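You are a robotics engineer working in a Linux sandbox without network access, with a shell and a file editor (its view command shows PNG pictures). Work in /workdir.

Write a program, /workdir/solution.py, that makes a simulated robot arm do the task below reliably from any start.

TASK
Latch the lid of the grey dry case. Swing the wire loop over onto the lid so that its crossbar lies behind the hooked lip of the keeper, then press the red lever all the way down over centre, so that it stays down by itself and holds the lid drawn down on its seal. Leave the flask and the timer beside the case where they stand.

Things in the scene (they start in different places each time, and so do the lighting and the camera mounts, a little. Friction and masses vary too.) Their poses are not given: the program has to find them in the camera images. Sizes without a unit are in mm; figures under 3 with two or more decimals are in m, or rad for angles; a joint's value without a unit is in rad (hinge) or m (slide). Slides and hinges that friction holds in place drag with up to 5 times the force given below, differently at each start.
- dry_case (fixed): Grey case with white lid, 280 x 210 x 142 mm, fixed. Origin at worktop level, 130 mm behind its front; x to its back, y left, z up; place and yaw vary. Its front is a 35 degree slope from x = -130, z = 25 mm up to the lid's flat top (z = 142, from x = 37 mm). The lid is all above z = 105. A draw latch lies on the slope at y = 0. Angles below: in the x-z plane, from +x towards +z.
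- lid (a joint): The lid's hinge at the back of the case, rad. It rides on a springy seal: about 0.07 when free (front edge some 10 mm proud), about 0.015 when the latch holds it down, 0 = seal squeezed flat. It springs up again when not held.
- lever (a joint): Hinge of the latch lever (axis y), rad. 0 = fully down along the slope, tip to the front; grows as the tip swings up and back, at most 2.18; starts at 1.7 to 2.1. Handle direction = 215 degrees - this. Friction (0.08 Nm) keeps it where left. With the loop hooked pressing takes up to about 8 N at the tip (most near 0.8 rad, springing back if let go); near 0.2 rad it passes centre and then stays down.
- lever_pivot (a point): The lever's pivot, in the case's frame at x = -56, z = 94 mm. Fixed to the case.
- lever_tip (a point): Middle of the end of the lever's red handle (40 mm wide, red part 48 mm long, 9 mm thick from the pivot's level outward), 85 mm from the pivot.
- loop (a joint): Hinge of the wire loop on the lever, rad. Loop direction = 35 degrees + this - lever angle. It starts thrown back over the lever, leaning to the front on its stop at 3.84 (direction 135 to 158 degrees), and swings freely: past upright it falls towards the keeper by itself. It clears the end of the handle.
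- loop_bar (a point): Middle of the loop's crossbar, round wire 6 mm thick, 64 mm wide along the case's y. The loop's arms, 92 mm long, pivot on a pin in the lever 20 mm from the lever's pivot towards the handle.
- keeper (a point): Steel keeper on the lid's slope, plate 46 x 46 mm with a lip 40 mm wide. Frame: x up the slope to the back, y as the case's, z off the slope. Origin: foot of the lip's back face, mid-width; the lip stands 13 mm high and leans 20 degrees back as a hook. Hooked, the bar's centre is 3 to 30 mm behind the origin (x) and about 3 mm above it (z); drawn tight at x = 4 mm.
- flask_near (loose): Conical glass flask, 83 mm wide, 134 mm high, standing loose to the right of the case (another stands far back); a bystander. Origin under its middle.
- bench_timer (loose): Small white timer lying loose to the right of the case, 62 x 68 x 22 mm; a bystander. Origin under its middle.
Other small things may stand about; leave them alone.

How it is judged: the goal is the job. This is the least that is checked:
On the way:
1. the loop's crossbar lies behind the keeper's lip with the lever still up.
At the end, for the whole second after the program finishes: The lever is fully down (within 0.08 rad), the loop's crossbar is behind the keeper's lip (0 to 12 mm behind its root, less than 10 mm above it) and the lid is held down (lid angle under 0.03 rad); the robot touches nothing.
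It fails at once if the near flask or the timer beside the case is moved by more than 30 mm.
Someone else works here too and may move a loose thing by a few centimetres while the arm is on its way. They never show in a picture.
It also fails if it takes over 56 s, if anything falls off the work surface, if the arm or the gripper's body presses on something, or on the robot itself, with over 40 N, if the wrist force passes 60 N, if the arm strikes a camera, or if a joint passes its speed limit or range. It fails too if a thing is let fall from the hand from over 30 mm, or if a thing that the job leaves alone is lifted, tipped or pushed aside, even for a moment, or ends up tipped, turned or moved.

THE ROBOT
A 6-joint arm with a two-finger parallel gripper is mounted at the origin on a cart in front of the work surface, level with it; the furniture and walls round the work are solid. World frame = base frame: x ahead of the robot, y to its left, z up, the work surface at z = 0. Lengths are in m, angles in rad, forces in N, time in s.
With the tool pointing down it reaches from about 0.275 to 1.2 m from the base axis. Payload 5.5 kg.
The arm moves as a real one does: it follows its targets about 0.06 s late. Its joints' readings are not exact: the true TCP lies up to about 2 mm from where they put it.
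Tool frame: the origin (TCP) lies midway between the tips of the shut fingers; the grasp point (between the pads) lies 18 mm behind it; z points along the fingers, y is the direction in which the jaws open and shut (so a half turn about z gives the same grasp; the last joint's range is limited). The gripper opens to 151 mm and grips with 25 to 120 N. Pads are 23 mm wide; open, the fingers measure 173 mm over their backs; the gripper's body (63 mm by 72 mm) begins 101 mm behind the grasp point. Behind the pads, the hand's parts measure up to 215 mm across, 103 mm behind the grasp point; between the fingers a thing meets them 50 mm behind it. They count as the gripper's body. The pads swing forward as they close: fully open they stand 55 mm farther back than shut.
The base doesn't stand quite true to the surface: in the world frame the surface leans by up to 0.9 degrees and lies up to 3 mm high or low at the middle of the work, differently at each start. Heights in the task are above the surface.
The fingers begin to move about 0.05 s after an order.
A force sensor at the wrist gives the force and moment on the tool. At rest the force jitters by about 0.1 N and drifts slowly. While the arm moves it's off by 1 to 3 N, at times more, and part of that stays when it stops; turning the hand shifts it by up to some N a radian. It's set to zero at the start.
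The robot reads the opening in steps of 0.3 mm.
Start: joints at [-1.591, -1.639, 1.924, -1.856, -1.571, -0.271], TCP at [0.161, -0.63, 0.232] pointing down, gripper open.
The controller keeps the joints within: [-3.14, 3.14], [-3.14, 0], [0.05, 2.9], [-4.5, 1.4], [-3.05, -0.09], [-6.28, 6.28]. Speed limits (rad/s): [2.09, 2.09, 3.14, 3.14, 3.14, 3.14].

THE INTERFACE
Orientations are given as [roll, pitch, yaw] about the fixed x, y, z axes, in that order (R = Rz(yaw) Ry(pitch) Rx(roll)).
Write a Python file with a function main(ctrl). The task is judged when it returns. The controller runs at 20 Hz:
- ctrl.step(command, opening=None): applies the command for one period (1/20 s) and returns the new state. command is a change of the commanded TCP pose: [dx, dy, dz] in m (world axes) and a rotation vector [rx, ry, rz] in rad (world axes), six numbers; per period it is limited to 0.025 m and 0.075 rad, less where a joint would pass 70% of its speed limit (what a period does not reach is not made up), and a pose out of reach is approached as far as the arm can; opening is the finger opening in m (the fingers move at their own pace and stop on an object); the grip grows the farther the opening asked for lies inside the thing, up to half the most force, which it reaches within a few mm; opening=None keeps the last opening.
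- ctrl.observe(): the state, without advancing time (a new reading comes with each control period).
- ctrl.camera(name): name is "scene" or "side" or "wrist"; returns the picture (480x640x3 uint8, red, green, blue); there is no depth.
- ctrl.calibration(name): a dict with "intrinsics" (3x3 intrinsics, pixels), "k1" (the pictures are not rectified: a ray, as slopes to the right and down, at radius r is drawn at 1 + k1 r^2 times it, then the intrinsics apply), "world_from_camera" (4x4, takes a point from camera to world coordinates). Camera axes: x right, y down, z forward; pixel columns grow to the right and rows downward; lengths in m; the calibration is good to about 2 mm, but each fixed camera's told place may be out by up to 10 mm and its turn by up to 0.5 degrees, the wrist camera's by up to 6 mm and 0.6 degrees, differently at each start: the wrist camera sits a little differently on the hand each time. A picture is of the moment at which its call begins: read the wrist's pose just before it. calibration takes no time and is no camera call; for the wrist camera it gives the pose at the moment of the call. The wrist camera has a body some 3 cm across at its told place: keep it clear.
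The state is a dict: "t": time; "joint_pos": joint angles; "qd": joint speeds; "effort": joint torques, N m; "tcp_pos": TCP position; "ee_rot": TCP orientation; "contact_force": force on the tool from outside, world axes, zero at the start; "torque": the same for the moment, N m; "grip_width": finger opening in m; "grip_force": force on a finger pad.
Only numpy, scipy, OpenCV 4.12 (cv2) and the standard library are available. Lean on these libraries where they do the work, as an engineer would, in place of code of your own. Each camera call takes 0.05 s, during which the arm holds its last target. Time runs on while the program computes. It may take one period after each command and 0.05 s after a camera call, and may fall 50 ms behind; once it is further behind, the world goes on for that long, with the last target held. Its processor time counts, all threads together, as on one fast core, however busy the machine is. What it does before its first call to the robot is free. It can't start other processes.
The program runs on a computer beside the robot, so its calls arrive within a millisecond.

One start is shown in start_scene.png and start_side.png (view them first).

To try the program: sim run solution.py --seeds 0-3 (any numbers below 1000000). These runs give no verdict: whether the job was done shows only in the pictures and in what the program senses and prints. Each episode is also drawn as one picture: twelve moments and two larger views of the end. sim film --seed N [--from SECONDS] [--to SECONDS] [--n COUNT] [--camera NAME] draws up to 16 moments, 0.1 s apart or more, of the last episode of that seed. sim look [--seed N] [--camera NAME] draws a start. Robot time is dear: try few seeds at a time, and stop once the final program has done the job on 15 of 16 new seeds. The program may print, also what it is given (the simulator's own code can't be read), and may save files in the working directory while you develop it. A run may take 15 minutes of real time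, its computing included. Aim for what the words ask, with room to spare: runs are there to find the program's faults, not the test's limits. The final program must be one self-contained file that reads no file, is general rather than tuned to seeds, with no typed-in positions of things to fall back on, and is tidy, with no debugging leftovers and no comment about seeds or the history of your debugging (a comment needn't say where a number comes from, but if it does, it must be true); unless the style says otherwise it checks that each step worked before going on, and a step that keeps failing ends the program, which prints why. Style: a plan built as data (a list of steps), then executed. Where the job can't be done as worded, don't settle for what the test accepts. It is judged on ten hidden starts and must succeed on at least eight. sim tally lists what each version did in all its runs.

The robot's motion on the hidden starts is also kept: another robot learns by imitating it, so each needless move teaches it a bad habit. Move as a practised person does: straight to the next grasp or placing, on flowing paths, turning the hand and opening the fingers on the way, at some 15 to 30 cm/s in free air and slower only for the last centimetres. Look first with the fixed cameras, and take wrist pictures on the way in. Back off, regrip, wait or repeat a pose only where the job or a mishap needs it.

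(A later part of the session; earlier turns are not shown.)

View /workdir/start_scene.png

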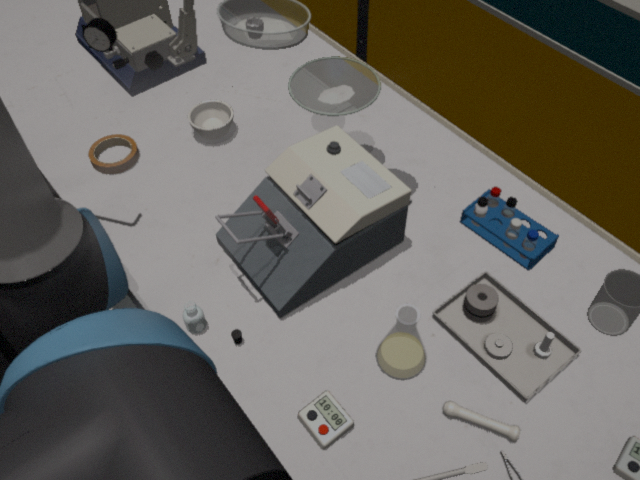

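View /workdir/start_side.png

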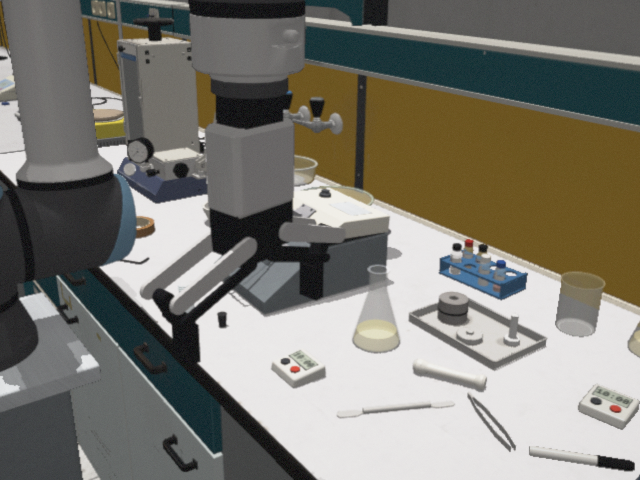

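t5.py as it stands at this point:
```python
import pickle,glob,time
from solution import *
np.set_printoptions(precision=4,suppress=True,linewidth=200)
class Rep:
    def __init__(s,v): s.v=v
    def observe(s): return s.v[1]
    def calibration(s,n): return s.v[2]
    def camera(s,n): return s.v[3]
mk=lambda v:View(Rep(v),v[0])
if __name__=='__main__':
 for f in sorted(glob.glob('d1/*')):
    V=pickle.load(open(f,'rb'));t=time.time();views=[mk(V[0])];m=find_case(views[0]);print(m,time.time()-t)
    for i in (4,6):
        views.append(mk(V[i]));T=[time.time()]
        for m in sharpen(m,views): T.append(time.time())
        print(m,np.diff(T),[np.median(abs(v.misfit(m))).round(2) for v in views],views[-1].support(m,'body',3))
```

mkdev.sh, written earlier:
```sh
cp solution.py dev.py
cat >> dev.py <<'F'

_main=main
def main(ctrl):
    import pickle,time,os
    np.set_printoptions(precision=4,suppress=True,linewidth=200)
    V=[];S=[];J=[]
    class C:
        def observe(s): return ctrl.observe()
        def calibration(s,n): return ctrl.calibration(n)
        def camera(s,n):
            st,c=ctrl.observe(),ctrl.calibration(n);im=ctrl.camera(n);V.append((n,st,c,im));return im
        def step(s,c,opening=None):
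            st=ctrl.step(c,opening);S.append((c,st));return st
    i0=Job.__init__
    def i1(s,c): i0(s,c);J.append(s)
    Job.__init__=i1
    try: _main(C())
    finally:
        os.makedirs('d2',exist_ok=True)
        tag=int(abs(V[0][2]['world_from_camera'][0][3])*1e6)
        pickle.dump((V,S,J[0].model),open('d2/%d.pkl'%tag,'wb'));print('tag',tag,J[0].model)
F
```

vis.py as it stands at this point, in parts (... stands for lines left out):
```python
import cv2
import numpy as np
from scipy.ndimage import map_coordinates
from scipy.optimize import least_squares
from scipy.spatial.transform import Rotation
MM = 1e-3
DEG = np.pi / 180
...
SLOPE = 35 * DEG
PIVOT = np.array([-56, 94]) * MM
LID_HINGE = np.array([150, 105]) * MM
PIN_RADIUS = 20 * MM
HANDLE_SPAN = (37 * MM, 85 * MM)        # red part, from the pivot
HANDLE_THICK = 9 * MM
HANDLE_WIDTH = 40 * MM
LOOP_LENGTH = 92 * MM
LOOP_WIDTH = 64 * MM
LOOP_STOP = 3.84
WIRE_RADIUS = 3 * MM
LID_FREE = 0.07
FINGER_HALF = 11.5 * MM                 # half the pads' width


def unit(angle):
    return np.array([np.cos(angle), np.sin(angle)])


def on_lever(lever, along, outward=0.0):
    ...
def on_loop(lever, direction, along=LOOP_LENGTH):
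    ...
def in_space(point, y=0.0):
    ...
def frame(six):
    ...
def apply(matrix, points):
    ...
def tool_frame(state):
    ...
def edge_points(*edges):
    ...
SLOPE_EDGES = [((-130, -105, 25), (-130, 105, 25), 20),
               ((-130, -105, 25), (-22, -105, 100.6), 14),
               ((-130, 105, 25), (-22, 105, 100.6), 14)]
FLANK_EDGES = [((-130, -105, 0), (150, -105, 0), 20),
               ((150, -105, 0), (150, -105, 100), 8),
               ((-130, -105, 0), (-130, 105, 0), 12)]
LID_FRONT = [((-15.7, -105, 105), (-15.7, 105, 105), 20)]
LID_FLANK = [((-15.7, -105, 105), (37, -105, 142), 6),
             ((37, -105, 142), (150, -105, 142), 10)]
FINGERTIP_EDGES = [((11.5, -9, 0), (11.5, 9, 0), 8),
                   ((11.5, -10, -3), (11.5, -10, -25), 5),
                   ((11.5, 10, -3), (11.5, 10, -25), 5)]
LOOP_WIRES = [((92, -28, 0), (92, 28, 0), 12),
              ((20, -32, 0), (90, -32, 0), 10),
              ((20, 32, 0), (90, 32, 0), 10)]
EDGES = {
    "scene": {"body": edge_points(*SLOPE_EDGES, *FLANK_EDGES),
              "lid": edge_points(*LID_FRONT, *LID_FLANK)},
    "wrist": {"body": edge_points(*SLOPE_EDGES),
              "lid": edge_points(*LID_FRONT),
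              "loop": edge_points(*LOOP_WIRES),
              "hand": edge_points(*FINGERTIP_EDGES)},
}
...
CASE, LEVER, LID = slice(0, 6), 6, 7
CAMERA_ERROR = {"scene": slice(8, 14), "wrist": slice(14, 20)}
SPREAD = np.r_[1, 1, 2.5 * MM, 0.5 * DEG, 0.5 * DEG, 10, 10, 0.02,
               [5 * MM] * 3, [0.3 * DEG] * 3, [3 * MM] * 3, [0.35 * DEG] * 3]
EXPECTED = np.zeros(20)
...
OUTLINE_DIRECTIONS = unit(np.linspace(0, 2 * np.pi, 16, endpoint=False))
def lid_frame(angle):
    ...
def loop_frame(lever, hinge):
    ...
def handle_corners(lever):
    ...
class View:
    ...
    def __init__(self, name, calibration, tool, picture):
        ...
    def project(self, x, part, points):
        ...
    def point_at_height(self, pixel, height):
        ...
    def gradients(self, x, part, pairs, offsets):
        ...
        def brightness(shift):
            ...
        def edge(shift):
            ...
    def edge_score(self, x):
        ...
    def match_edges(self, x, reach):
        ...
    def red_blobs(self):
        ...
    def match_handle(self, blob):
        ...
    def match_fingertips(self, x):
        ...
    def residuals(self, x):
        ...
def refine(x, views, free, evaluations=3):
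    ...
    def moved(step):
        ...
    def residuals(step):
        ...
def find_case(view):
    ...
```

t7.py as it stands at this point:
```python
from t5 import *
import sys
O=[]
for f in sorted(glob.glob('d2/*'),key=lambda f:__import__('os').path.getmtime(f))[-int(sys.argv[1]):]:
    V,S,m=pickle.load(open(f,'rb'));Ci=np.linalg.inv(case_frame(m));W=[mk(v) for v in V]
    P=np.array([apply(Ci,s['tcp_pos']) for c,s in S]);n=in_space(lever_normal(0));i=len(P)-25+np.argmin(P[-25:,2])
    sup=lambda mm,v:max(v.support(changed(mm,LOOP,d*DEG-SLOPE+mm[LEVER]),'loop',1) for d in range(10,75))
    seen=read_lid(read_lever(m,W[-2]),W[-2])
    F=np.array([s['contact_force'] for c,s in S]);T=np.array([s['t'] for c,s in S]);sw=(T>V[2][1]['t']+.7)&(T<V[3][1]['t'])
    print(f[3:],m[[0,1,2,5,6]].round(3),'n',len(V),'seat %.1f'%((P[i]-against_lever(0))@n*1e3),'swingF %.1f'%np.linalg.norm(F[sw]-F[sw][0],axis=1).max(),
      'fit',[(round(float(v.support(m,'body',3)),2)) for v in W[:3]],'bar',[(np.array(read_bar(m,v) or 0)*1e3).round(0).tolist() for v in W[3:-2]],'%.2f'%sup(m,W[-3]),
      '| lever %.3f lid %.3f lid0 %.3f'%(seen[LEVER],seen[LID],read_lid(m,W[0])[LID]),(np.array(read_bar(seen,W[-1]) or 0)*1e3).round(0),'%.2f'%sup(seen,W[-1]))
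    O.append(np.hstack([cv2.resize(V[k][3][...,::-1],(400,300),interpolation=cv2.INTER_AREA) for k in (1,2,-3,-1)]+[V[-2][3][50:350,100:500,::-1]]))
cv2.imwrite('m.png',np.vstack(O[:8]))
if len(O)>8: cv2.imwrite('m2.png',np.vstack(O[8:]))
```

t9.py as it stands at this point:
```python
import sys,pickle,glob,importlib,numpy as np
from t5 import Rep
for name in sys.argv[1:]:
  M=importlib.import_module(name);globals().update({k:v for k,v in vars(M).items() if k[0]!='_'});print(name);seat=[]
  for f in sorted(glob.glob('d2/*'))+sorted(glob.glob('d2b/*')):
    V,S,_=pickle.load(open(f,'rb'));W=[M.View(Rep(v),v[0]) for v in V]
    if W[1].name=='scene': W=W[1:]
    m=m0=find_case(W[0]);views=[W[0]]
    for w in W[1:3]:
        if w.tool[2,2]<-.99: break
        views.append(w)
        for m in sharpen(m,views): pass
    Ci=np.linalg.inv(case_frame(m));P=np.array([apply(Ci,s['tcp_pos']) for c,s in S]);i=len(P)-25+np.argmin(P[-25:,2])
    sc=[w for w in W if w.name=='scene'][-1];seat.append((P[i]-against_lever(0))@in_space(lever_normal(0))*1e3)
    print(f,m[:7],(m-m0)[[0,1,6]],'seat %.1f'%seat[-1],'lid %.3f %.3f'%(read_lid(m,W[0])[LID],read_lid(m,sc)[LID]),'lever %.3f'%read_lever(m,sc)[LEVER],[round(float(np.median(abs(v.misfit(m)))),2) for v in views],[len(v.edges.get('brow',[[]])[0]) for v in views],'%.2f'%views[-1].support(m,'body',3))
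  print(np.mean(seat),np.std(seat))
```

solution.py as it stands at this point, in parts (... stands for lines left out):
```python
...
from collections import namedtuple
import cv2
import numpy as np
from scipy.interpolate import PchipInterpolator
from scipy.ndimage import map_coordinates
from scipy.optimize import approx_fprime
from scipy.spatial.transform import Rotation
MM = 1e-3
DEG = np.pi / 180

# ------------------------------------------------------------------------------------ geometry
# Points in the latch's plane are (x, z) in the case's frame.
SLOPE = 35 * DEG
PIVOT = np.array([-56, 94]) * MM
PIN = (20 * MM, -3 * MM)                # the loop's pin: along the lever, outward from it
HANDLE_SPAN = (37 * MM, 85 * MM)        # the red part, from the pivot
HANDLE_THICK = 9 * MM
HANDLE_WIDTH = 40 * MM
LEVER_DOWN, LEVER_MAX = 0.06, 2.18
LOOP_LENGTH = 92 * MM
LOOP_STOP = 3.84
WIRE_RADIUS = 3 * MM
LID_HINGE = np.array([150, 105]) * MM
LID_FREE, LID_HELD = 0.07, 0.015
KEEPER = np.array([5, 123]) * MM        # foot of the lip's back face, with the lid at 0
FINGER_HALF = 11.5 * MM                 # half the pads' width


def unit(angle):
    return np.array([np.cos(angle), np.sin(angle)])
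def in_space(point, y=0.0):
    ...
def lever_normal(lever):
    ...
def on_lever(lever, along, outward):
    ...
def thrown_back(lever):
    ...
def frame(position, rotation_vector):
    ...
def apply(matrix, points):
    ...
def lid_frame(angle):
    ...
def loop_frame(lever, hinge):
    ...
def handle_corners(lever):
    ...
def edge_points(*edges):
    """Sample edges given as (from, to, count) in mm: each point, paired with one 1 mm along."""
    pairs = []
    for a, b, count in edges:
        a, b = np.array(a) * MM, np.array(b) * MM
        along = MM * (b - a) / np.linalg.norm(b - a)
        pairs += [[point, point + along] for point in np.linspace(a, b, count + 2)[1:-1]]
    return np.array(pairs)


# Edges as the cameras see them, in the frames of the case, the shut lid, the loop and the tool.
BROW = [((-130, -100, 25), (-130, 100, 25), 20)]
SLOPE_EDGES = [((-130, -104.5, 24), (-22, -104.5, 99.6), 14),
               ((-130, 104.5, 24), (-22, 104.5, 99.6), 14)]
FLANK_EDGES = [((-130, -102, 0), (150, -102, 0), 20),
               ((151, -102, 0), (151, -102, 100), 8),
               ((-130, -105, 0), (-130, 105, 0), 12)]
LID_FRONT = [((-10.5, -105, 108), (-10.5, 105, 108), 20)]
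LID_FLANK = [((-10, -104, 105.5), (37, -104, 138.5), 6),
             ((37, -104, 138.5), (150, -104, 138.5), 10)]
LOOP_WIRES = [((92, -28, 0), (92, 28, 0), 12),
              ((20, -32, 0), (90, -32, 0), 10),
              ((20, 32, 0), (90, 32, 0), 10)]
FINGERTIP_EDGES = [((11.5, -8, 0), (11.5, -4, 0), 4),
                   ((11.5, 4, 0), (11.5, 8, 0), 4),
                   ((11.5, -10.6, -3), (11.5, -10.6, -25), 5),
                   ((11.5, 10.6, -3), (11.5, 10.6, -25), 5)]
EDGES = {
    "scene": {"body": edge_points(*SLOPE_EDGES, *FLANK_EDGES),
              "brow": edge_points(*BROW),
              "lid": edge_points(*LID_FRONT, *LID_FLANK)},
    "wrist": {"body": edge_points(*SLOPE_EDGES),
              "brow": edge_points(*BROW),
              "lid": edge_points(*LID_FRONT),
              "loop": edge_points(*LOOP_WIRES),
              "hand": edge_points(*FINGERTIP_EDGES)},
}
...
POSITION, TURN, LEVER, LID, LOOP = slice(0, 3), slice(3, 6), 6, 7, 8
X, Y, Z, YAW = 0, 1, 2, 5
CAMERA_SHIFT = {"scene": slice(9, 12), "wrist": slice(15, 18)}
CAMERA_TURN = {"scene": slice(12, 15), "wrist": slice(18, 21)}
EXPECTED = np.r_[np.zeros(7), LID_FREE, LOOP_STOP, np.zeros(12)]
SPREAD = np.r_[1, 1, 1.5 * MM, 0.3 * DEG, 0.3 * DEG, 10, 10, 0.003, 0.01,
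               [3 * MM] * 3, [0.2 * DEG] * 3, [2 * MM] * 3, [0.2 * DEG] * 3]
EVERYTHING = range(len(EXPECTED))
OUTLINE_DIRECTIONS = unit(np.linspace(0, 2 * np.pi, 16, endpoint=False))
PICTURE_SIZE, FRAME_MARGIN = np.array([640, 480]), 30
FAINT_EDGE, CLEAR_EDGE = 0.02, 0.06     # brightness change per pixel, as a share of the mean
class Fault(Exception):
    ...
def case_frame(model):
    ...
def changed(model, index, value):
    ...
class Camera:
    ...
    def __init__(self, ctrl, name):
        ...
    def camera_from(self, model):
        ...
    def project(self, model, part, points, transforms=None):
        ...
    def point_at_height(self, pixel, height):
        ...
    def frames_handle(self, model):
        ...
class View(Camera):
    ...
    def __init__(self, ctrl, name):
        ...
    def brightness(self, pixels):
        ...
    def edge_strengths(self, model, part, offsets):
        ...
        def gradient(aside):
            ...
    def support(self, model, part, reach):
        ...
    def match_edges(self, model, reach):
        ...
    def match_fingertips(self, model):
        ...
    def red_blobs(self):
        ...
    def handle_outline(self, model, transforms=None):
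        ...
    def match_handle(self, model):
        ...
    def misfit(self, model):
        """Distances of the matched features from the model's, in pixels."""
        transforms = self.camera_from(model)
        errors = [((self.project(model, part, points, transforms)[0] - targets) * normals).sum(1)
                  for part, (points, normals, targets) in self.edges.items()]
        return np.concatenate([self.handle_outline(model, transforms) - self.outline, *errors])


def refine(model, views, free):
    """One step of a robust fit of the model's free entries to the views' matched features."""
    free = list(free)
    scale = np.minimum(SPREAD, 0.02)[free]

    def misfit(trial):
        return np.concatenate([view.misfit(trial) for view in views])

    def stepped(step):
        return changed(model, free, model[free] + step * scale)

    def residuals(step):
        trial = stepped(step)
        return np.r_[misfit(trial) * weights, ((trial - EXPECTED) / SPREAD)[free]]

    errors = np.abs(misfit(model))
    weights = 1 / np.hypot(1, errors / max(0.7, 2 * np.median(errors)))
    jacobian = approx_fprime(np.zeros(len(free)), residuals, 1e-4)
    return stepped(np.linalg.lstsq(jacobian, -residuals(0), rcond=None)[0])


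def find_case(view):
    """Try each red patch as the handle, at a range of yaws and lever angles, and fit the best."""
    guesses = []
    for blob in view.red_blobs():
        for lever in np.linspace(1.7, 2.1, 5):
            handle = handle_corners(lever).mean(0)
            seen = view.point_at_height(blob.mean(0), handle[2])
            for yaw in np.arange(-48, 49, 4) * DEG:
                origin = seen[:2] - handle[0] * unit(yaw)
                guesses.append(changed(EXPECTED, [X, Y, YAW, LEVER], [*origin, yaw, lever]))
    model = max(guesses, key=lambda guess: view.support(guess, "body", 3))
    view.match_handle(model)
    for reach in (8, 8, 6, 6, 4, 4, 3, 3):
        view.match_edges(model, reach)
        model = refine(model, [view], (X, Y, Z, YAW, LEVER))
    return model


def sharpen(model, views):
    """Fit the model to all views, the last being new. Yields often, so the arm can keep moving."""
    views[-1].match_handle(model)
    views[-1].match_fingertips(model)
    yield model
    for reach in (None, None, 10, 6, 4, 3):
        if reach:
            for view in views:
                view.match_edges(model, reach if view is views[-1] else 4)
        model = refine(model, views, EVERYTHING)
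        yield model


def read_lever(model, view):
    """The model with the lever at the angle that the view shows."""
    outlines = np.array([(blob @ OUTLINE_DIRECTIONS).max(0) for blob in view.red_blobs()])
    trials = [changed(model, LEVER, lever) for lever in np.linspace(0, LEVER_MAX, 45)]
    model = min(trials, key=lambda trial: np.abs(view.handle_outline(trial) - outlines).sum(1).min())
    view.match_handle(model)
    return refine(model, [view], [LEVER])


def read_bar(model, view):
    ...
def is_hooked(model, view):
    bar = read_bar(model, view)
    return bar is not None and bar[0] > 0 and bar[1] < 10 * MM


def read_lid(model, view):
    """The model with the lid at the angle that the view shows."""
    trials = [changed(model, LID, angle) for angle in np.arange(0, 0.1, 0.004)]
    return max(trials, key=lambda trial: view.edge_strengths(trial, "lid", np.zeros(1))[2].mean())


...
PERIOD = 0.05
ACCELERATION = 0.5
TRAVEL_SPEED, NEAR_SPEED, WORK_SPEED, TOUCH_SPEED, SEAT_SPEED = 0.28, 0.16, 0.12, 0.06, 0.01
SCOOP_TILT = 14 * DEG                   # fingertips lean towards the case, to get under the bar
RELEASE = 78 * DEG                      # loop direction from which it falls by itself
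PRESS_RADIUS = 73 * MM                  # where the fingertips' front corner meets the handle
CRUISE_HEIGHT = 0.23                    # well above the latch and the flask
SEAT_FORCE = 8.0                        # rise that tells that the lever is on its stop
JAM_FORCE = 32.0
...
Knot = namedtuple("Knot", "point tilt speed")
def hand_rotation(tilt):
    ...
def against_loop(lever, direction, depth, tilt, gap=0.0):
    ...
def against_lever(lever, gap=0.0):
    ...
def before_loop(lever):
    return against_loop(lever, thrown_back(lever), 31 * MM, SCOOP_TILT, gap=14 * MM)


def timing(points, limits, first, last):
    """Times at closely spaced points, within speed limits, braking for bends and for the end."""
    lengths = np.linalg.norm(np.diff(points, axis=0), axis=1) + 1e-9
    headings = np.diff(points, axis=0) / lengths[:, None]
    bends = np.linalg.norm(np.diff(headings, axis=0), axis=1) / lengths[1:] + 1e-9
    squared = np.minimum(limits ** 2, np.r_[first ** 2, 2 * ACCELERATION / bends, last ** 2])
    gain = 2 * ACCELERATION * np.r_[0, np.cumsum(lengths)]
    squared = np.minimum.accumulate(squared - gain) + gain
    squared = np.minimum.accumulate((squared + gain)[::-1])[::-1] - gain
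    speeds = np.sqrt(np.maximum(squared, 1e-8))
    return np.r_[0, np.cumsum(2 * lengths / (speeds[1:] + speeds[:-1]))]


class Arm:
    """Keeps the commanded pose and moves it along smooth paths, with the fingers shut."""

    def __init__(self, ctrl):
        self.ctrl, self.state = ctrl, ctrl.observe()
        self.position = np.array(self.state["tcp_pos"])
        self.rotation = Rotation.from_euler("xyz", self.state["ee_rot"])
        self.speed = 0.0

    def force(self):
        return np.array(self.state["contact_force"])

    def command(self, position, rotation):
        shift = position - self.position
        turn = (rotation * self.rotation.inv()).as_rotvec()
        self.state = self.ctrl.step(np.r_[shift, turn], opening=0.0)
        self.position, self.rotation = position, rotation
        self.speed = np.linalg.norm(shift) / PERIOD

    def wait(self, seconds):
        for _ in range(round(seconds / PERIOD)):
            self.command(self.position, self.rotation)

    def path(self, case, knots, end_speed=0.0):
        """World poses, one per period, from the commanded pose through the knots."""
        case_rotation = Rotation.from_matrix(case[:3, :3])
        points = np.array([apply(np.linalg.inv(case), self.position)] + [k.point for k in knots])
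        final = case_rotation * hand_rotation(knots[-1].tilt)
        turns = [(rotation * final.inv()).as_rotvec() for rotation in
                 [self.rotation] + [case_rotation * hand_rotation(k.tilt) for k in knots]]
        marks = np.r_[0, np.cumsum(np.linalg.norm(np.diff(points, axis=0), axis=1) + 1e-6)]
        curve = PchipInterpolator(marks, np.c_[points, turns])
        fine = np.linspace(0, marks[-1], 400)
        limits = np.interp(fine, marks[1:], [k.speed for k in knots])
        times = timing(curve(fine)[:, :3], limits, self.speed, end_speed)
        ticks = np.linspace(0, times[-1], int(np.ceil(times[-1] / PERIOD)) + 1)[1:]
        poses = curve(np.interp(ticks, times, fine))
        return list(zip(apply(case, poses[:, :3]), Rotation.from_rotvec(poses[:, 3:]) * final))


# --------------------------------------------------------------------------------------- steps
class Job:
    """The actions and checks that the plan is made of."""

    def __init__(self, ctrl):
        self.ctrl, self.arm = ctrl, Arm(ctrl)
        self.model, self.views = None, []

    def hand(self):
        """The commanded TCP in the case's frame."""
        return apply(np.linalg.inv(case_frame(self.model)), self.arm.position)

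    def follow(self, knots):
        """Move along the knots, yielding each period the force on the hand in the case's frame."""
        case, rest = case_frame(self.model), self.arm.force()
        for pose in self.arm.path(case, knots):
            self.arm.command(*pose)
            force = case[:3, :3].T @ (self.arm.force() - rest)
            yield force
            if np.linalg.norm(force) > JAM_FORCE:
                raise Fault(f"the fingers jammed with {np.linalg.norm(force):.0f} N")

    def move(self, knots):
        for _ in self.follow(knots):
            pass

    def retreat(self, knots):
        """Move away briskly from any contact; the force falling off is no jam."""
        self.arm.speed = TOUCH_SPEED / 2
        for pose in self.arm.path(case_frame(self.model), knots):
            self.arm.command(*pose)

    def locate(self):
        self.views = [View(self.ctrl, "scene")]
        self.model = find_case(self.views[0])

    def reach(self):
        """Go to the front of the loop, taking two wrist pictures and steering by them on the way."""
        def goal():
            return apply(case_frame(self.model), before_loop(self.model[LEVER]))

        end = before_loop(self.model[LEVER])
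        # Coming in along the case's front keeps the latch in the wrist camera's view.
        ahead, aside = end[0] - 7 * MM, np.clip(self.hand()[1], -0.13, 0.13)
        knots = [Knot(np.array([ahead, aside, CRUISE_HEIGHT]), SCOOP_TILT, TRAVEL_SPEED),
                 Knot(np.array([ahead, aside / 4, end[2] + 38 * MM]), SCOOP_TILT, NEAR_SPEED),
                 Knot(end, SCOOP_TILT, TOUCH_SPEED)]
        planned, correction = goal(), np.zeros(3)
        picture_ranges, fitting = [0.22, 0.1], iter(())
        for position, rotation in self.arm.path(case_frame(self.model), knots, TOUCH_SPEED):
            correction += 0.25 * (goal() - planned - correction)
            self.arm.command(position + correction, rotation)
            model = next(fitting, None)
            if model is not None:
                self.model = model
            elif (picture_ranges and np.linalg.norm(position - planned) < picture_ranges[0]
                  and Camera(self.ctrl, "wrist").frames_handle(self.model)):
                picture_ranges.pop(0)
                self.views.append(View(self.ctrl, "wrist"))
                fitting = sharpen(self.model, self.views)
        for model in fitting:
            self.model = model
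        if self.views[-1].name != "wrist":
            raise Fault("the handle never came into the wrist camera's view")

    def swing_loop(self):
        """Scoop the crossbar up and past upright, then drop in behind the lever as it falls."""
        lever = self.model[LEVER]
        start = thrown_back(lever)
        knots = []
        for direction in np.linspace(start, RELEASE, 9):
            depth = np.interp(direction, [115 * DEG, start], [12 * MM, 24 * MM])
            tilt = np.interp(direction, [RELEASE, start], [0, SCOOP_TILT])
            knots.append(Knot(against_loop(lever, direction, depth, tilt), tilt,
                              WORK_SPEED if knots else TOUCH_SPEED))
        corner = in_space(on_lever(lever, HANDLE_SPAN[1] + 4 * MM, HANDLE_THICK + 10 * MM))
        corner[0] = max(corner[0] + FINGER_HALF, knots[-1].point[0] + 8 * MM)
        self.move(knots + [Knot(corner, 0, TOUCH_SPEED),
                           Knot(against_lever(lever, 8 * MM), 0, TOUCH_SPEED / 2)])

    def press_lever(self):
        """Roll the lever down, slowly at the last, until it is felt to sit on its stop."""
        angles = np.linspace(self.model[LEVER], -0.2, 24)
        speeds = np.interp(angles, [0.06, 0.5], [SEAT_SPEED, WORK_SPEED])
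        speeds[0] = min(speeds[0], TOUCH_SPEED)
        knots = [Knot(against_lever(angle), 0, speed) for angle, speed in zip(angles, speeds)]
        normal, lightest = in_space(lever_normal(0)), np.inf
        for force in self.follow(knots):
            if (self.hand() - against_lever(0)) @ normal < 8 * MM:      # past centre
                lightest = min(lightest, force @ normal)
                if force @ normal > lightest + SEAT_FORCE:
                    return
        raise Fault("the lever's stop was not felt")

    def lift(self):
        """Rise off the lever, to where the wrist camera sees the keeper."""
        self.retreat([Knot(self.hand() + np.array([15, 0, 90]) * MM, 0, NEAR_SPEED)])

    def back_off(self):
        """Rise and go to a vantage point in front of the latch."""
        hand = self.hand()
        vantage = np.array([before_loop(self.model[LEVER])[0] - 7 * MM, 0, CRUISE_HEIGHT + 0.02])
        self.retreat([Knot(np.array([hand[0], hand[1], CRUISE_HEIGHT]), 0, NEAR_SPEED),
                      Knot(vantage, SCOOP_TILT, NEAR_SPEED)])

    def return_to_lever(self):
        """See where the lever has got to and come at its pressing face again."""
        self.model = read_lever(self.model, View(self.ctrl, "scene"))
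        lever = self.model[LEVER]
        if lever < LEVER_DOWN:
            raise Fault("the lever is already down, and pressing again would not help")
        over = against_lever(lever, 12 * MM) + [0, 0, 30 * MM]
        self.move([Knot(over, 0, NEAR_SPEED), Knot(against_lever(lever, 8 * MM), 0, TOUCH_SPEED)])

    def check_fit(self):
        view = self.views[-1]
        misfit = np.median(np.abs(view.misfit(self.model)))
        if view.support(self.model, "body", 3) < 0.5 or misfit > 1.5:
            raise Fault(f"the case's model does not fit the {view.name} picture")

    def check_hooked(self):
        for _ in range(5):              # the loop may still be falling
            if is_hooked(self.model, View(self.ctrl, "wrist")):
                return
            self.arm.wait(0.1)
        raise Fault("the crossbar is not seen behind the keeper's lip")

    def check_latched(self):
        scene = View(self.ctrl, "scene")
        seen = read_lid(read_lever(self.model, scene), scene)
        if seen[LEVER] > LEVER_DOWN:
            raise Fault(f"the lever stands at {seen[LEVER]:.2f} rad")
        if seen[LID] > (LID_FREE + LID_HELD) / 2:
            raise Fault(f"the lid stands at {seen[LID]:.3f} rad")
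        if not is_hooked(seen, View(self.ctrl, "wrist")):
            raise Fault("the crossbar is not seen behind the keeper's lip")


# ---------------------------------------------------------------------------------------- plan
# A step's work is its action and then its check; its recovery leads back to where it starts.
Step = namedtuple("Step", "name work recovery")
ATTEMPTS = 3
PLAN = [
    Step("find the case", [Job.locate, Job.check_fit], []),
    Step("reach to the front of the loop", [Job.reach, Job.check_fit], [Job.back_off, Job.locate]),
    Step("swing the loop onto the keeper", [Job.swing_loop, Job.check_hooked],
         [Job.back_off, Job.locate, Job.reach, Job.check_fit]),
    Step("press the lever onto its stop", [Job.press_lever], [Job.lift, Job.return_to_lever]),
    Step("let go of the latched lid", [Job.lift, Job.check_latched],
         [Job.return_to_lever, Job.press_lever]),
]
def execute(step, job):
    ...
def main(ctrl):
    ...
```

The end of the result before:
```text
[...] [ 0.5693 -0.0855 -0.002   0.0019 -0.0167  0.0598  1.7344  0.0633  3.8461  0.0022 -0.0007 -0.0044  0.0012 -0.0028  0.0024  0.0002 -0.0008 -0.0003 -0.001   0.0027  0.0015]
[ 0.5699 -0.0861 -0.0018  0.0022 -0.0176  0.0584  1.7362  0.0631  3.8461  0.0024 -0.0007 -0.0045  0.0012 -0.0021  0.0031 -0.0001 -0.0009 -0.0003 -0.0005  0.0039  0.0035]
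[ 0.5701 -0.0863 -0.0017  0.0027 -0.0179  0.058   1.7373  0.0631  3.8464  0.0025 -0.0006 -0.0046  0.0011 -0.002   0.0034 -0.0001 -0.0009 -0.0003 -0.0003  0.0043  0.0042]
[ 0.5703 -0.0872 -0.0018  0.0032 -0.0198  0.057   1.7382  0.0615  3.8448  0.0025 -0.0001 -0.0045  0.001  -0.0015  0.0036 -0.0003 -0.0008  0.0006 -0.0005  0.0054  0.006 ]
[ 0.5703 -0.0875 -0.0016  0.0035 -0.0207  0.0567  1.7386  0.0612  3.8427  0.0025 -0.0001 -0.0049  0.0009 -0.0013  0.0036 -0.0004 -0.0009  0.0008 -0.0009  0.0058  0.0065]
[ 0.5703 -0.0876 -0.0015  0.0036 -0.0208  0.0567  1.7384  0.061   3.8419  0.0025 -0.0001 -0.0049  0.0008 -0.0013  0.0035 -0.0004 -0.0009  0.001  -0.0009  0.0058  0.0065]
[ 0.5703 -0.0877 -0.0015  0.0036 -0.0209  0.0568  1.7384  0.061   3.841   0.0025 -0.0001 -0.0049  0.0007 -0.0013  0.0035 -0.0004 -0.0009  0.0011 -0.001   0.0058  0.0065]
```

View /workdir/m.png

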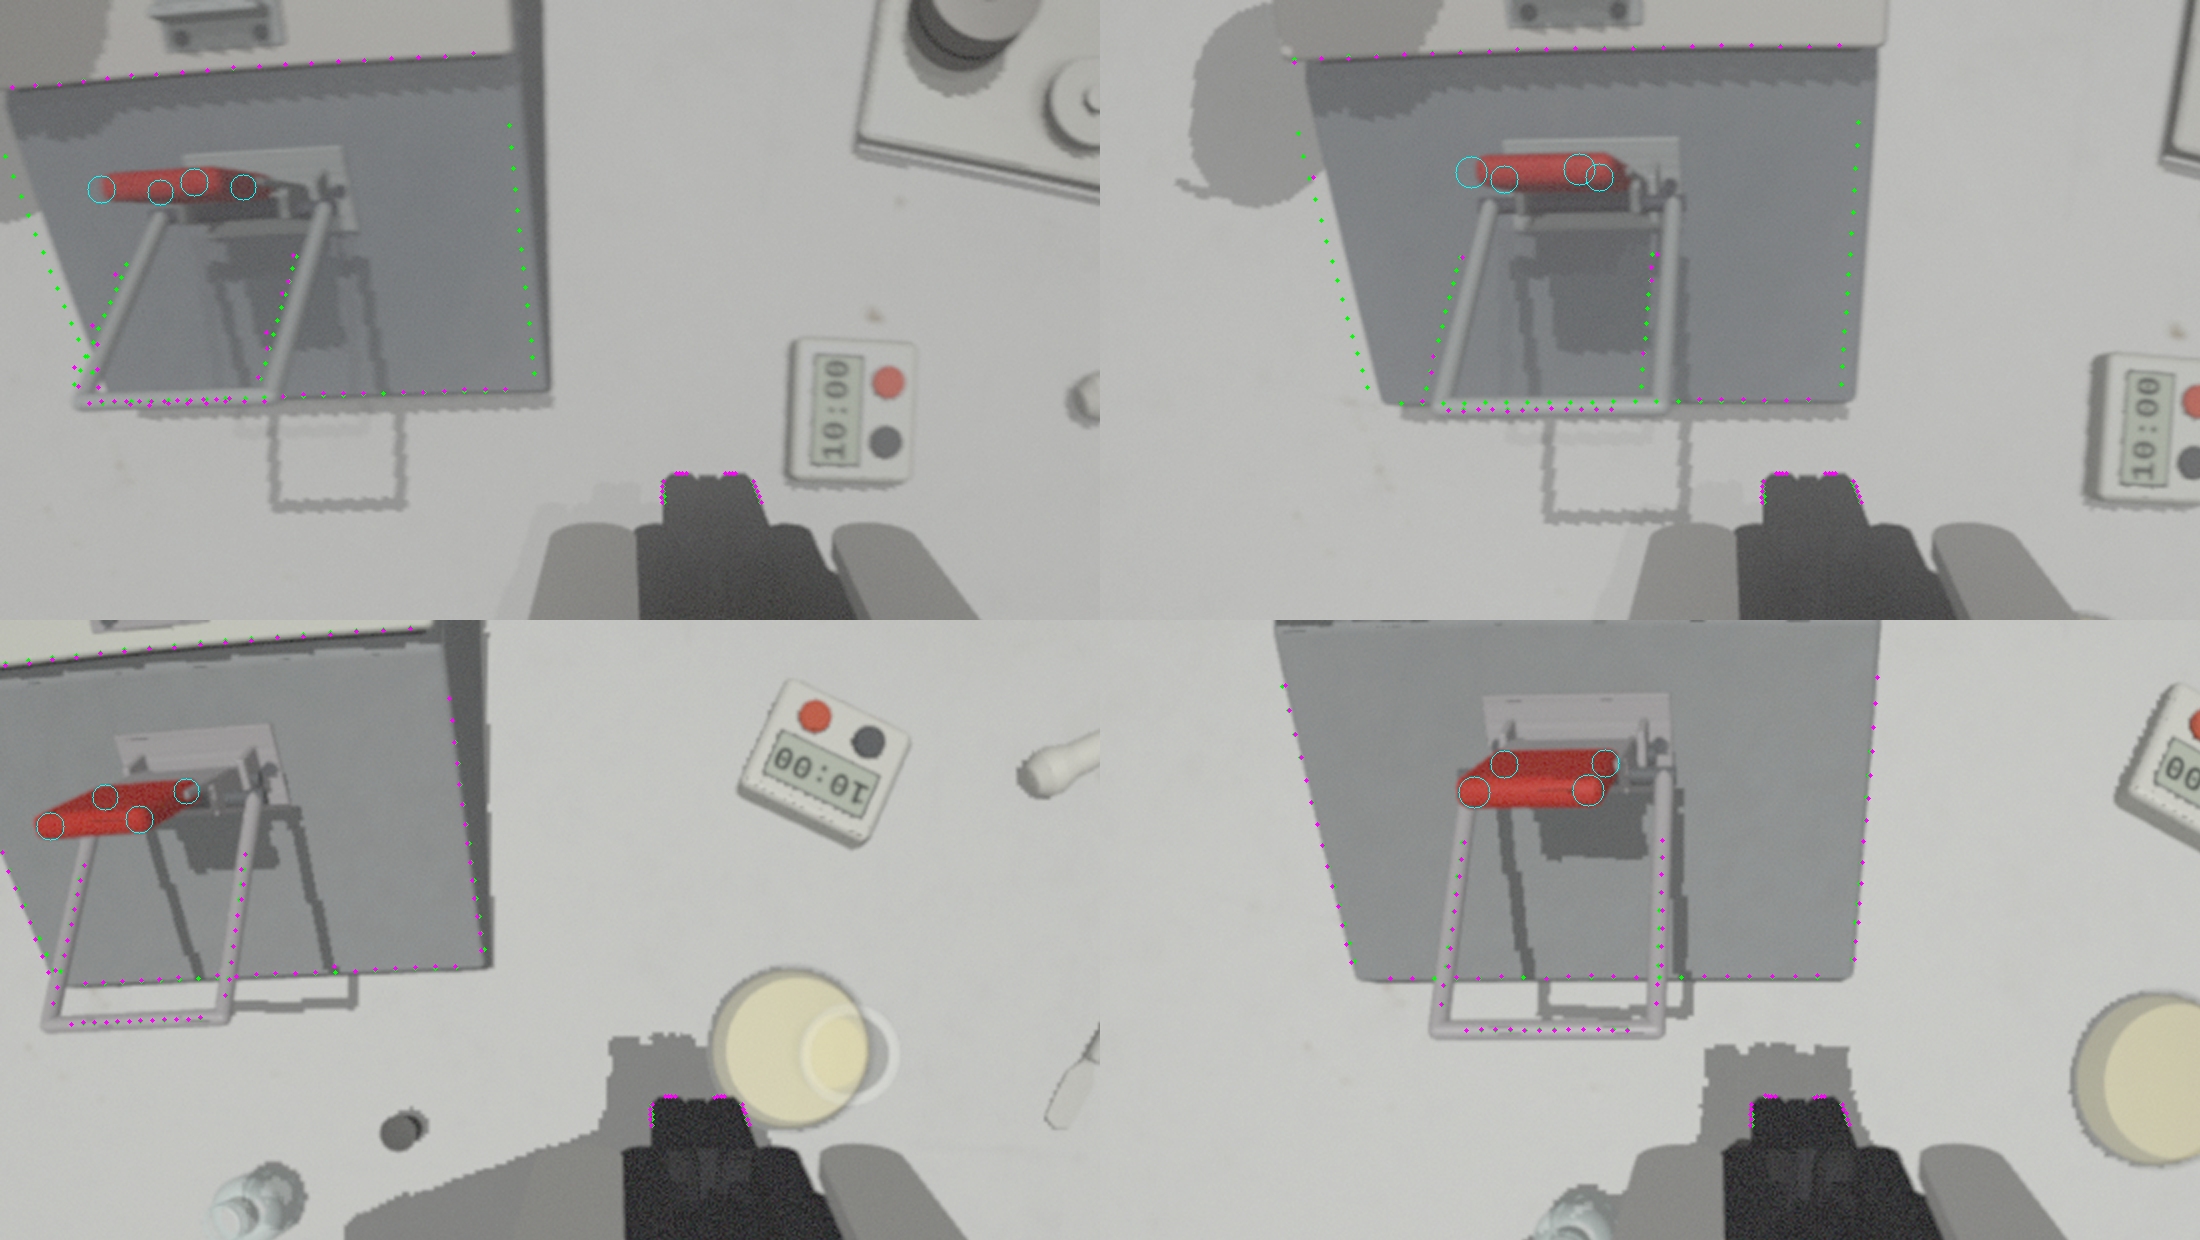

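```bash
cd /workdir; python3 - <<'E'
s=open('solution.py').read()
s=s.replace('''def refine(model, views, free):
    """One step of a robust fit of the model's free entries to the views' matched features."""''','''def refine(model, views, free, trusted):
    """One Gauss-Newton step on the model's free entries; misfits over trusted pixels count less."""''')
s=s.replace('''    errors = np.abs(misfit(model))
    weights = 1 / np.hypot(1, errors / max(0.7, 2 * np.median(errors)))
''','''    weights = 1 / np.hypot(1, misfit(model) / trusted)
''')
s=s.replace("(X, Y, Z, YAW, LEVER))","(X, Y, Z, YAW, LEVER), reach / 4)").replace("[view], [LEVER])","[view], [LEVER], 2)")
s=s.replace('''    yield model
    for reach in (None, None, 10, 6, 4, 3):
        if reach:
            for view in views:
                view.match_edges(model, reach if view is views[-1] else 4)
        model = refine(model, views, EVERYTHING)
        yield model''','''    for trusted in (np.inf, 5):         # the handle and the fingertips bring the edges within reach
        model = refine(model, views, EVERYTHING, trusted)
        yield model
    for reach in (8, 6, 4, 3):
        for view in views:
            view.match_edges(model, reach)
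        model = refine(model, views, EVERYTHING, reach / 4)
        yield model''')
open('solution.py','w').write(s)
E
python3 t9.py solution
cat > t11.py <<'E'
from t5 import *
import solution as M
names='ws ns bx bz wb xb lx lz wl lt wf pa po fz'.split()
def setshape(p):
    ws,ns,bx,bz,wb,xb,lx,lz,wl,lt,wf,pa,po,fz=p
    S=[((-130,-ws,25+ns),(-22,-ws,100.6+ns),14),((-130,ws,25+ns),(-22,ws,100.6+ns),14)]
    F=[((-130,-wb,0),(150,-wb,0),20),((xb,-wb,0),(xb,-wb,100),8),((-130,-105,fz),(-130,105,fz),12)]
    LF=[((lx,-105,lz),(lx,105,lz),20)];LS=[((-10,-wl,lt-33),(37,-wl,lt),6),((37,-wl,lt),(150,-wl,lt),10)]
    H=[((11.5,-8,0),(11.5,-4,0),4),((11.5,4,0),(11.5,8,0),4),((11.5,-wf,-3),(11.5,-wf,-25),5),((11.5,wf,-3),(11.5,wf,-25),5)]
    E=M.EDGES;E['scene']['body']=edge_points(*S,*F);E['scene']['lid']=edge_points(*LF,*LS);E['scene']['brow']=E['wrist']['brow']=edge_points(((bx,-100,bz),(bx,100,bz),20))
    E['wrist']['body']=edge_points(*S);E['wrist']['lid']=edge_points(*LF);E['wrist']['hand']=edge_points(*H);M.PIN=(pa*MM,po*MM)
p0=np.array([104.5,-1,-130,25,102,151,-10.5,108,104,138.5,10.6,20,-3,0]);p=p0.copy();n=len(p)
eps=[]
for f in sorted(glob.glob('d2/*'))+[g for g in sorted(glob.glob('d2b/*')) if not any(k in g for k in('148130','165920'))]:
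    V,S,_=pickle.load(open(f,'rb'));views=[mk(V[0])];m=find_case(views[0])
    for i in (1,2):
        views.append(mk(V[i]))
        for m in sharpen(m,views): pass
    eps.append([m,views])
sc=np.minimum(SPREAD,.02)
for it in range(8):
    H=np.eye(n)/9;g=-(p-p0)/9;keep=[]
    for e in eps:
        m,views=e;setshape(p);idx={}
        for v in views:
            v.match_edges(m,3)
            for part,(pts,_,t) in v.edges.items(): idx[id(v),part]=np.linalg.norm(pts[:,None]-EDGES[v.name][part][None,:,0],axis=2).argmin(1)
        w=1/np.hypot(1,np.concatenate([v.misfit(m) for v in views])/.7)
        def res(z):
            setshape(p+z[:n]);y=m+z[n:]*sc
            for v in views: v.edges={pt:(EDGES[v.name][pt][idx[id(v),pt],0],a,t) for pt,(_,a,t) in v.edges.items()}
            return np.r_[np.concatenate([v.misfit(y) for v in views])*w,(y-EXPECTED)/SPREAD]
        z=np.zeros(n+21);J=approx_fprime(z,res,1e-4);r=res(z);A,B=J[:,:n],J[:,n:];Bp=np.linalg.pinv(B);A2=A-B@Bp@A
        H+=A2.T@A2;g-=A2.T@r;keep.append((A,Bp,r))
    d=np.linalg.solve(H,g);p=p+d
    for e,(A,Bp,r) in zip(eps,keep): e[0]=e[0]-Bp@(r+A@d)*sc
    print(dict(zip(names,p.round(1).tolist())),sum((r**2).sum() for _,_,r in keep))
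print(np.mean([e[0] for e in eps],0),np.std([e[0] for e in eps],0),sep='\n')
E
OMP_NUM_THREADS=1 python3 t11.py
```

```text
solution
d2/148130.pkl [ 0.5702 -0.0877 -0.0013  0.0032 -0.0205  0.0567  1.7379] [ 0.0015 -0.0002  0.0519] seat -0.9 lid 0.056 0.008 lever 0.007 [0.45, 0.49, 0.44] [20, 18, 16] 1.00
d2/149154.pkl [ 0.5823  0.0465 -0.     -0.0077  0.0051  0.204   2.0536] [-0.0122  0.0011  0.0154] seat -1.7 lid 0.056 0.008 lever 0.002 [0.28, 0.36, 0.29] [20, 6, 13] 1.00
d2/152938.pkl [ 0.6187 -0.092  -0.0002  0.0036 -0.0049 -0.2444  1.9233] [-0.0075 -0.0088  0.0032] seat 2.0 lid 0.060 0.012 lever 0.021 [0.29, 0.43, 0.55] [20, 8, 16] 1.00
d2/160165.pkl [ 0.6137 -0.077   0.0001 -0.0045 -0.0047  0.1975  2.0005] [ 0.0017 -0.0076  0.0063] seat -0.3 lid 0.056 0.012 lever 0.023 [0.47, 0.69, 0.44] [20, 20, 8] 1.00
d2/165920.pkl [ 0.6099  0.0144 -0.0004  0.0088 -0.01   -0.1525  1.7323] [-0.0004 -0.0013  0.0155] seat 1.7 lid 0.060 0.012 lever 0.010 [0.26, 0.47, 0.38] [20, 19, 19] 1.00
d2/186113.pkl [ 0.5937  0.0412 -0.0001  0.0025 -0.0047  0.3148  1.8483] [-0.0043 -0.0008  0.0093] seat 0.3 lid 0.064 0.020 lever 0.006 [0.25, 0.27, 0.31] [20, 18, 18] 1.00
d2b/135511.pkl [ 0.5989  0.03    0.0013  0.0094 -0.0039 -0.1948  1.8058] [ 0.0018 -0.0055 -0.0119] seat 1.2 lid 0.056 0.008 lever -0.002 [0.48, 0.31, 0.49] [20, 19, 20] 1.00
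d2b/148130.pkl [ 0.5699 -0.0865 -0.0016  0.0037 -0.0207  0.0614  1.7353] [0.0012 0.0013 0.0478] seat -1.0 lid 0.052 0.008 lever 0.011 [0.38, 0.48, 0.51] [20, 18, 18] 1.00
d2b/148499.pkl [ 0.5805 -0.0767 -0.0023  0.0039 -0.0113 -0.2871  1.9527] [ 0.0041 -0.0106  0.0307] seat 2.7 lid 0.060 0.008 lever 0.014 [0.46, 0.3, 0.31] [20, 20, 16] 0.98
d2b/165920.pkl [ 0.6089  0.013   0.0002  0.0075 -0.0005 -0.1487  1.7153] [-0.0015 -0.0028 -0.0015] seat 0.3 lid 0.060 0.012 lever 0.008 [0.26, 0.41] [20, 19] 1.00
d2b/176127.pkl [ 0.617  -0.0386 -0.0002 -0.0043 -0.0052 -0.2957  1.9606] [ 0.0057 -0.0059  0.0056] seat 2.7 lid 0.068 0.016 lever 0.010 [0.47, 0.31, 0.48] [20, 20, 20] 1.00
d2b/185586.pkl [ 0.5956 -0.0677  0.0022  0.0005 -0.003  -0.0839  2.118 ] [-0.0056 -0.0086  0.0177] seat 0.9 lid 0.064 0.012 lever 0.016 [0.27, 0.28, 0.5] [20, 20, 12] 1.00
0.658200968512902 1.3894183551884596
{'ws': 104.2, 'ns': -0.7, 'bx': -128.8, 'bz': 25.9, 'wb': 102.0, 'xb': 150.7, 'lx': -10.9, 'lz': 106.8, 'wl': 103.3, 'lt': 138.3, 'wf': 10.6, 'pa': 19.2, 'po': -3.4, 'fz': 3.8} 799.6914748949255
{'ws': 104.2, 'ns': -0.5, 'bx': -128.5, 'bz': 25.7, 'wb': 102.0, 'xb': 150.6, 'lx': -10.9, 'lz': 106.7, 'wl': 103.1, 'lt': 138.3, 'wf': 10.6, 'pa': 18.9, 'po': -3.5, 'fz': 5.0} 618.369690259012
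{'ws': 104.2, 'ns': -0.5, 'bx': -128.3, 'bz': 25.6, 'wb': 102.0, 'xb': 150.6, 'lx': -10.9, 'lz': 106.7, 'wl': 103.0, 'lt': 138.2, 'wf': 10.6, 'pa': 18.8, 'po': -3.5, 'fz': 5.4} 601.0809892918966
{'ws': 104.2, 'ns': -0.5, 'bx': -128.2, 'bz': 25.5, 'wb': 102.0, 'xb': 150.6, 'lx': -10.9, 'lz': 106.7, 'wl': 103.1, 'lt': 138.4, 'wf': 10.6, 'pa': 18.7, 'po': -3.5, 'fz': 5.6} 592.2910810510118
{'ws': 104.2, 'ns': -0.4, 'bx': -128.2, 'bz': 25.3, 'wb': 102.0, 'xb': 150.6, 'lx': -10.9, 'lz': 106.7, 'wl': 103.1, 'lt': 138.4, 'wf': 10.6, 'pa': 18.6, 'po': -3.5, 'fz': 5.6} 585.9786653209208
{'ws': 104.2, 'ns': -0.4, 'bx': -128.2, 'bz': 25.2, 'wb': 102.1, 'xb': 150.6, 'lx': -11.0, 'lz': 106.9, 'wl': 103.1, 'lt': 138.5, 'wf': 10.6, 'pa': 18.6, 'po': -3.6, 'fz': 5.6} 582.9329071906782
{'ws': 104.2, 'ns': -0.4, 'bx': -128.2, 'bz': 25.2, 'wb': 102.1, 'xb': 150.5, 'lx': -11.0, 'lz': 106.9, 'wl': 103.1, 'lt': 138.4, 'wf': 10.6, 'pa': 18.6, 'po': -3.6, 'fz': 5.6} 581.5983977255992
{'ws': 104.2, 'ns': -0.4, 'bx': -128.1, 'bz': 25.1, 'wb': 102.1, 'xb': 150.6, 'lx': -11.0, 'lz': 106.9, 'wl': 103.1, 'lt': 138.4, 'wf': 10.6, 'pa': 18.6, 'po': -3.6, 'fz': 5.6} 582.5163437196805
[ 0.5968 -0.0305  0.0005  0.0016  0.005  -0.0472  1.9014  0.0701  3.841   0.0004  0.0007  0.     -0.0017  0.0008 -0.0014  0.0011 -0.0004  0.0007  0.0026  0.0007  0.0022]
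[0.0158 0.0544 0.0012 0.0055 0.0047 0.2135 0.1208 0.001  0.0054 0.0021 0.0014 0.0021 0.002  0.003  0.0025 0.0021 0.0021 0.0017 0.0021 0.0018 0.004 ]
```

```bash
cd /workdir; python3 - <<'E'
s=open('solution.py').read()
def R(a,b):
    global s
    assert a in s,a
    s=s.replace(a,b)
R("((-130, -100, 25), (-130, 100, 25), 20)","((-128.3, -100, 25.4), (-128.3, 100, 25.4), 20)")
R("104.5, 24)","104.2, 24.5)");R("104.5, 99.6)","104.2, 100.1)")
R("((-130, -105, 0), (-130, 105, 0), 12)","((-130, -105, 5), (-130, 105, 5), 12)")
R("((-10.5, -105, 108), (-10.5, 105, 108), 20)","((-11, -105, 107), (-11, 105, 107), 20)")
R("-104, 1","-103, 1")
R("PIN = (20 * MM, -3 * MM)                #","PIN = (19.5 * MM, -3.5 * MM)            #")
R("LID_FREE, LID_HELD = 0.07, 0.015","LID_FREE = 0.07\nLID_DROP = 0.035                        # the lid sinks farther than this when it is latched")
R('''    """The model with the lid at the angle that the view shows."""
    trials = [changed(model, LID, angle) for angle in np.arange(0, 0.1, 0.004)]
    return max(trials, key=lambda trial: view.edge_strengths(trial, "lid", np.zeros(1))[2].mean())''',
'''    """The lid's angle as the view shows it."""
    return max(np.arange(-0.02, 0.11, 0.003), key=lambda angle: view.edge_strengths(
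        changed(model, LID, angle), "lid", np.zeros(1))[2].mean())''')
R('''        seen = read_lid(read_lever(self.model, scene), scene)
''','''        seen = read_lever(self.model, scene)
''')
R('''        if seen[LID] > (LID_FREE + LID_HELD) / 2:
            raise Fault(f"the lid stands at {seen[LID]:.3f} rad")
''','''        drop = read_lid(seen, self.views[0]) - read_lid(seen, scene)
        if drop < LID_DROP:
            raise Fault(f"the lid has sunk by only {drop:.3f} rad")
        seen[LID] -= drop
''')
R("bar[0] > 0 and","bar[0] > -WIRE_RADIUS and")
R("let go of the latched lid","leave the lid latched")
R('''                raise Fault(f"the fingers jammed''','''                self.lift()
                raise Fault(f"the fingers jammed''')
R('''        raise Fault("the lever's stop was not felt")''','''        self.lift()
        raise Fault("the lever's stop was not felt")''')
R("[Job.lift, Job.return_to_lever]","[Job.return_to_lever]")
R("Rise off the lever, to where","Rise off the latch, to where")
R("31 * MM, SCOOP_TILT, gap=14 * MM","36 * MM, SCOOP_TILT, gap=14 * MM")
R('''        knots = []
        for direction''','''        # The fingers meet the bar rising steeply, so that their friction lifts it and cannot wedge it.
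        knots = [Knot(against_loop(lever, start, 31 * MM, SCOOP_TILT, 3.5 * MM), SCOOP_TILT, TOUCH_SPEED)]
        for direction''')
R('''            knots.append(Knot(against_loop(lever, direction, depth, tilt), tilt,
                              WORK_SPEED if knots else TOUCH_SPEED))''','''            speed = WORK_SPEED if direction < start else TOUCH_SPEED
            knots.append(Knot(against_loop(lever, direction, depth, tilt), tilt, speed))''')
open('solution.py','w').write(s)
E
sed -i 's/read_lid(m,W\[0\])\[LID\]/read_lid(m,W[0])/;s/read_lid(m,sc)\[LID\]/read_lid(m,sc)/' t9.py t7.py
sed -i 's/seen=read_lid(read_lever(m,W\[-2\]),W\[-2\])/seen=read_lever(m,W[-2]);seen[LID]=read_lid(m,W[-2])/' t7.py
python3 t9.py solution
sh mkdev.sh; cp dev.py inj.py; cat >> inj.py <<'E'
_sw,_pr=Job.swing_loop,Job.press_lever
N={'s':0,'p':0}
def sw(s):
    N['s']+=1
    if N['s']>1: return _sw(s)
    l=s.model[LEVER]
    s.move([Knot(before_loop(l)+[0,0,.08],.1,.15),Knot(against_lever(l,.012)+[0,0,.05],0,.15),Knot(against_lever(l,.008),0,.05)])
    v=View(s.ctrl,'wrist');print('unhooked support',max(v.support(changed(s.model,LOOP,d*DEG-SLOPE+l),'loop',1) for d in range(10,75)),read_bar(s.model,v))
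def pr(s):
    N['p']+=1
    if N['p']>1: return _pr(s)
    s.move([Knot(against_lever(a),0,.08) for a in np.linspace(s.model[LEVER],.55,14)])
PLAN[2].work[0]=sw;PLAN[3].work[0]=pr
E
mkdir -p d2c; mv d2/* d2c; sim run inj.py --seeds 9,11
```

```text
solution
d2/148130.pkl [ 0.5687 -0.0877 -0.001   0.0015 -0.0059  0.0595  1.7238] [0.0018 0.0011 0.016 ] seat -2.8 lid 0.067 0.022 lever -0.002 [0.26, 0.29, 0.26] [20, 19, 16] 1.00
d2/149154.pkl [ 0.5817  0.0466  0.0005 -0.0081  0.0126  0.2055  2.0429] [-0.0111  0.0029 -0.0085] seat -2.8 lid 0.070 0.022 lever -0.007 [0.22, 0.26, 0.28] [20, 3, 11] 1.00
d2/152938.pkl [ 0.6177 -0.0917  0.0005  0.0051  0.0077 -0.242   1.9065] [-0.0071 -0.0072 -0.0205] seat 0.2 lid 0.070 0.022 lever 0.010 [0.24, 0.26, 0.48] [20, 7, 16] 1.00
d2/160165.pkl [ 0.613  -0.077   0.0005 -0.005   0.0062  0.1974  1.9855] [ 0.0028 -0.0057 -0.0181] seat -1.7 lid 0.070 0.022 lever 0.007 [0.24, 0.47, 0.34] [20, 19, 8] 0.99
d2/165920.pkl [ 0.6085  0.0149  0.      0.0104  0.0048 -0.1487  1.7155] [-0.0004  0.0007 -0.01  ] seat -0.3 lid 0.070 0.022 lever -0.001 [0.24, 0.28, 0.23] [20, 19, 19] 1.00
d2/186113.pkl [0.5924 0.0412 0.0004 0.0007 0.0099 0.3172 1.8291] [-0.0057 -0.0002 -0.0038] seat -1.6 lid 0.070 0.028 lever -0.001 [0.24, 0.23, 0.26] [20, 18, 18] 1.00
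d2b/135511.pkl [ 0.5973  0.0306  0.0016  0.0107  0.0015 -0.1931  1.8172] [ 0.0017 -0.0032 -0.0077] seat -0.2 lid 0.067 0.019 lever -0.009 [0.26, 0.26, 0.49] [20, 19, 20] 1.00
d2b/148130.pkl [ 0.5684 -0.0865 -0.001   0.0027 -0.0061  0.0623  1.722 ] [0.0016 0.0023 0.0141] seat -3.0 lid 0.067 0.022 lever -0.001 [0.3, 0.27, 0.31] [20, 18, 18] 1.00
d2b/148499.pkl [ 0.5796 -0.0764 -0.0018  0.0057  0.001  -0.2865  1.934 ] [ 0.0039 -0.0094  0.0063] seat 1.1 lid 0.067 0.016 lever 0.005 [0.26, 0.26, 0.28] [20, 20, 16] 0.99
d2b/165920.pkl [ 0.6072  0.0132  0.0005  0.009   0.0054 -0.1471  1.724 ] [-0.0018 -0.001  -0.0016] seat -1.3 lid 0.070 0.022 lever -0.001 [0.24, 0.44] [20, 19] 1.00
d2b/176127.pkl [ 0.6157 -0.038   0.0002 -0.0027  0.0082 -0.2926  1.9457] [ 0.0055 -0.0041 -0.015 ] seat 0.7 lid 0.073 0.028 lever 0.002 [0.26, 0.27, 0.26] [20, 20, 20] 1.00
d2b/185586.pkl [ 0.5946 -0.0674  0.0026  0.0018  0.0109 -0.0825  2.0975] [-0.0051 -0.0067 -0.0099] seat -0.7 lid 0.073 0.025 lever 0.004 [0.25, 0.27, 0.47] [20, 20, 12] 1.00
-1.0371108180784683 1.3401556293051586
seed 9: ran (18.35 s)
  peaks (forces smoothed over 0.04 s; joint_speed as a share of its limit): {'wrist_N': 12.7, 'joint_speed': 0.26}
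  printed:
    unhooked support 0.35995224 None
    swing the loop onto the keeper, attempt 1: the crossbar is not seen behind the keeper's lip
    leave the lid latched, attempt 1: the lever stands at 0.92 rad
    The lid is latched.
    tag 160165 [ 0.6134 -0.0778  0.0002 -0.0018  0.0073  0.1951  0.9151  0.0691  3.8398  0.0033  0.0016  0.0033 -0.0015  0.0034 -0.0028 -0.001  -0.0006  0.0012 -0.0023 -0.0031  0.0036]
seed 11: ran (18.5 s)
  peaks (forces smoothed over 0.04 s; joint_speed as a share of its limit): {'wrist_N': 20.05, 'joint_speed': 0.49}
  printed:
    unhooked support 0.38306868 None
    swing the loop onto the keeper, attempt 1: the crossbar is not seen behind the keeper's lip
    leave the lid latched, attempt 1: the lever stands at 0.85 rad
    The lid is latched.
    tag 138023 [ 0.5713 -0.0402 -0.0032 -0.0078 -0.0029 -0.3279  0.8488  0.0681  3.8274  0.0023 -0.0035 -0.0014  0.004   0.0033  0.0016 -0.0005 -0.0043 -0.0033  0.0006 -0.005  -0.0017]
seed 9 drawn, picture: /workdir/pics/film_26_9.png
seed 11 drawn, picture: /workdir/pics/film_26_11.png
2 run
```

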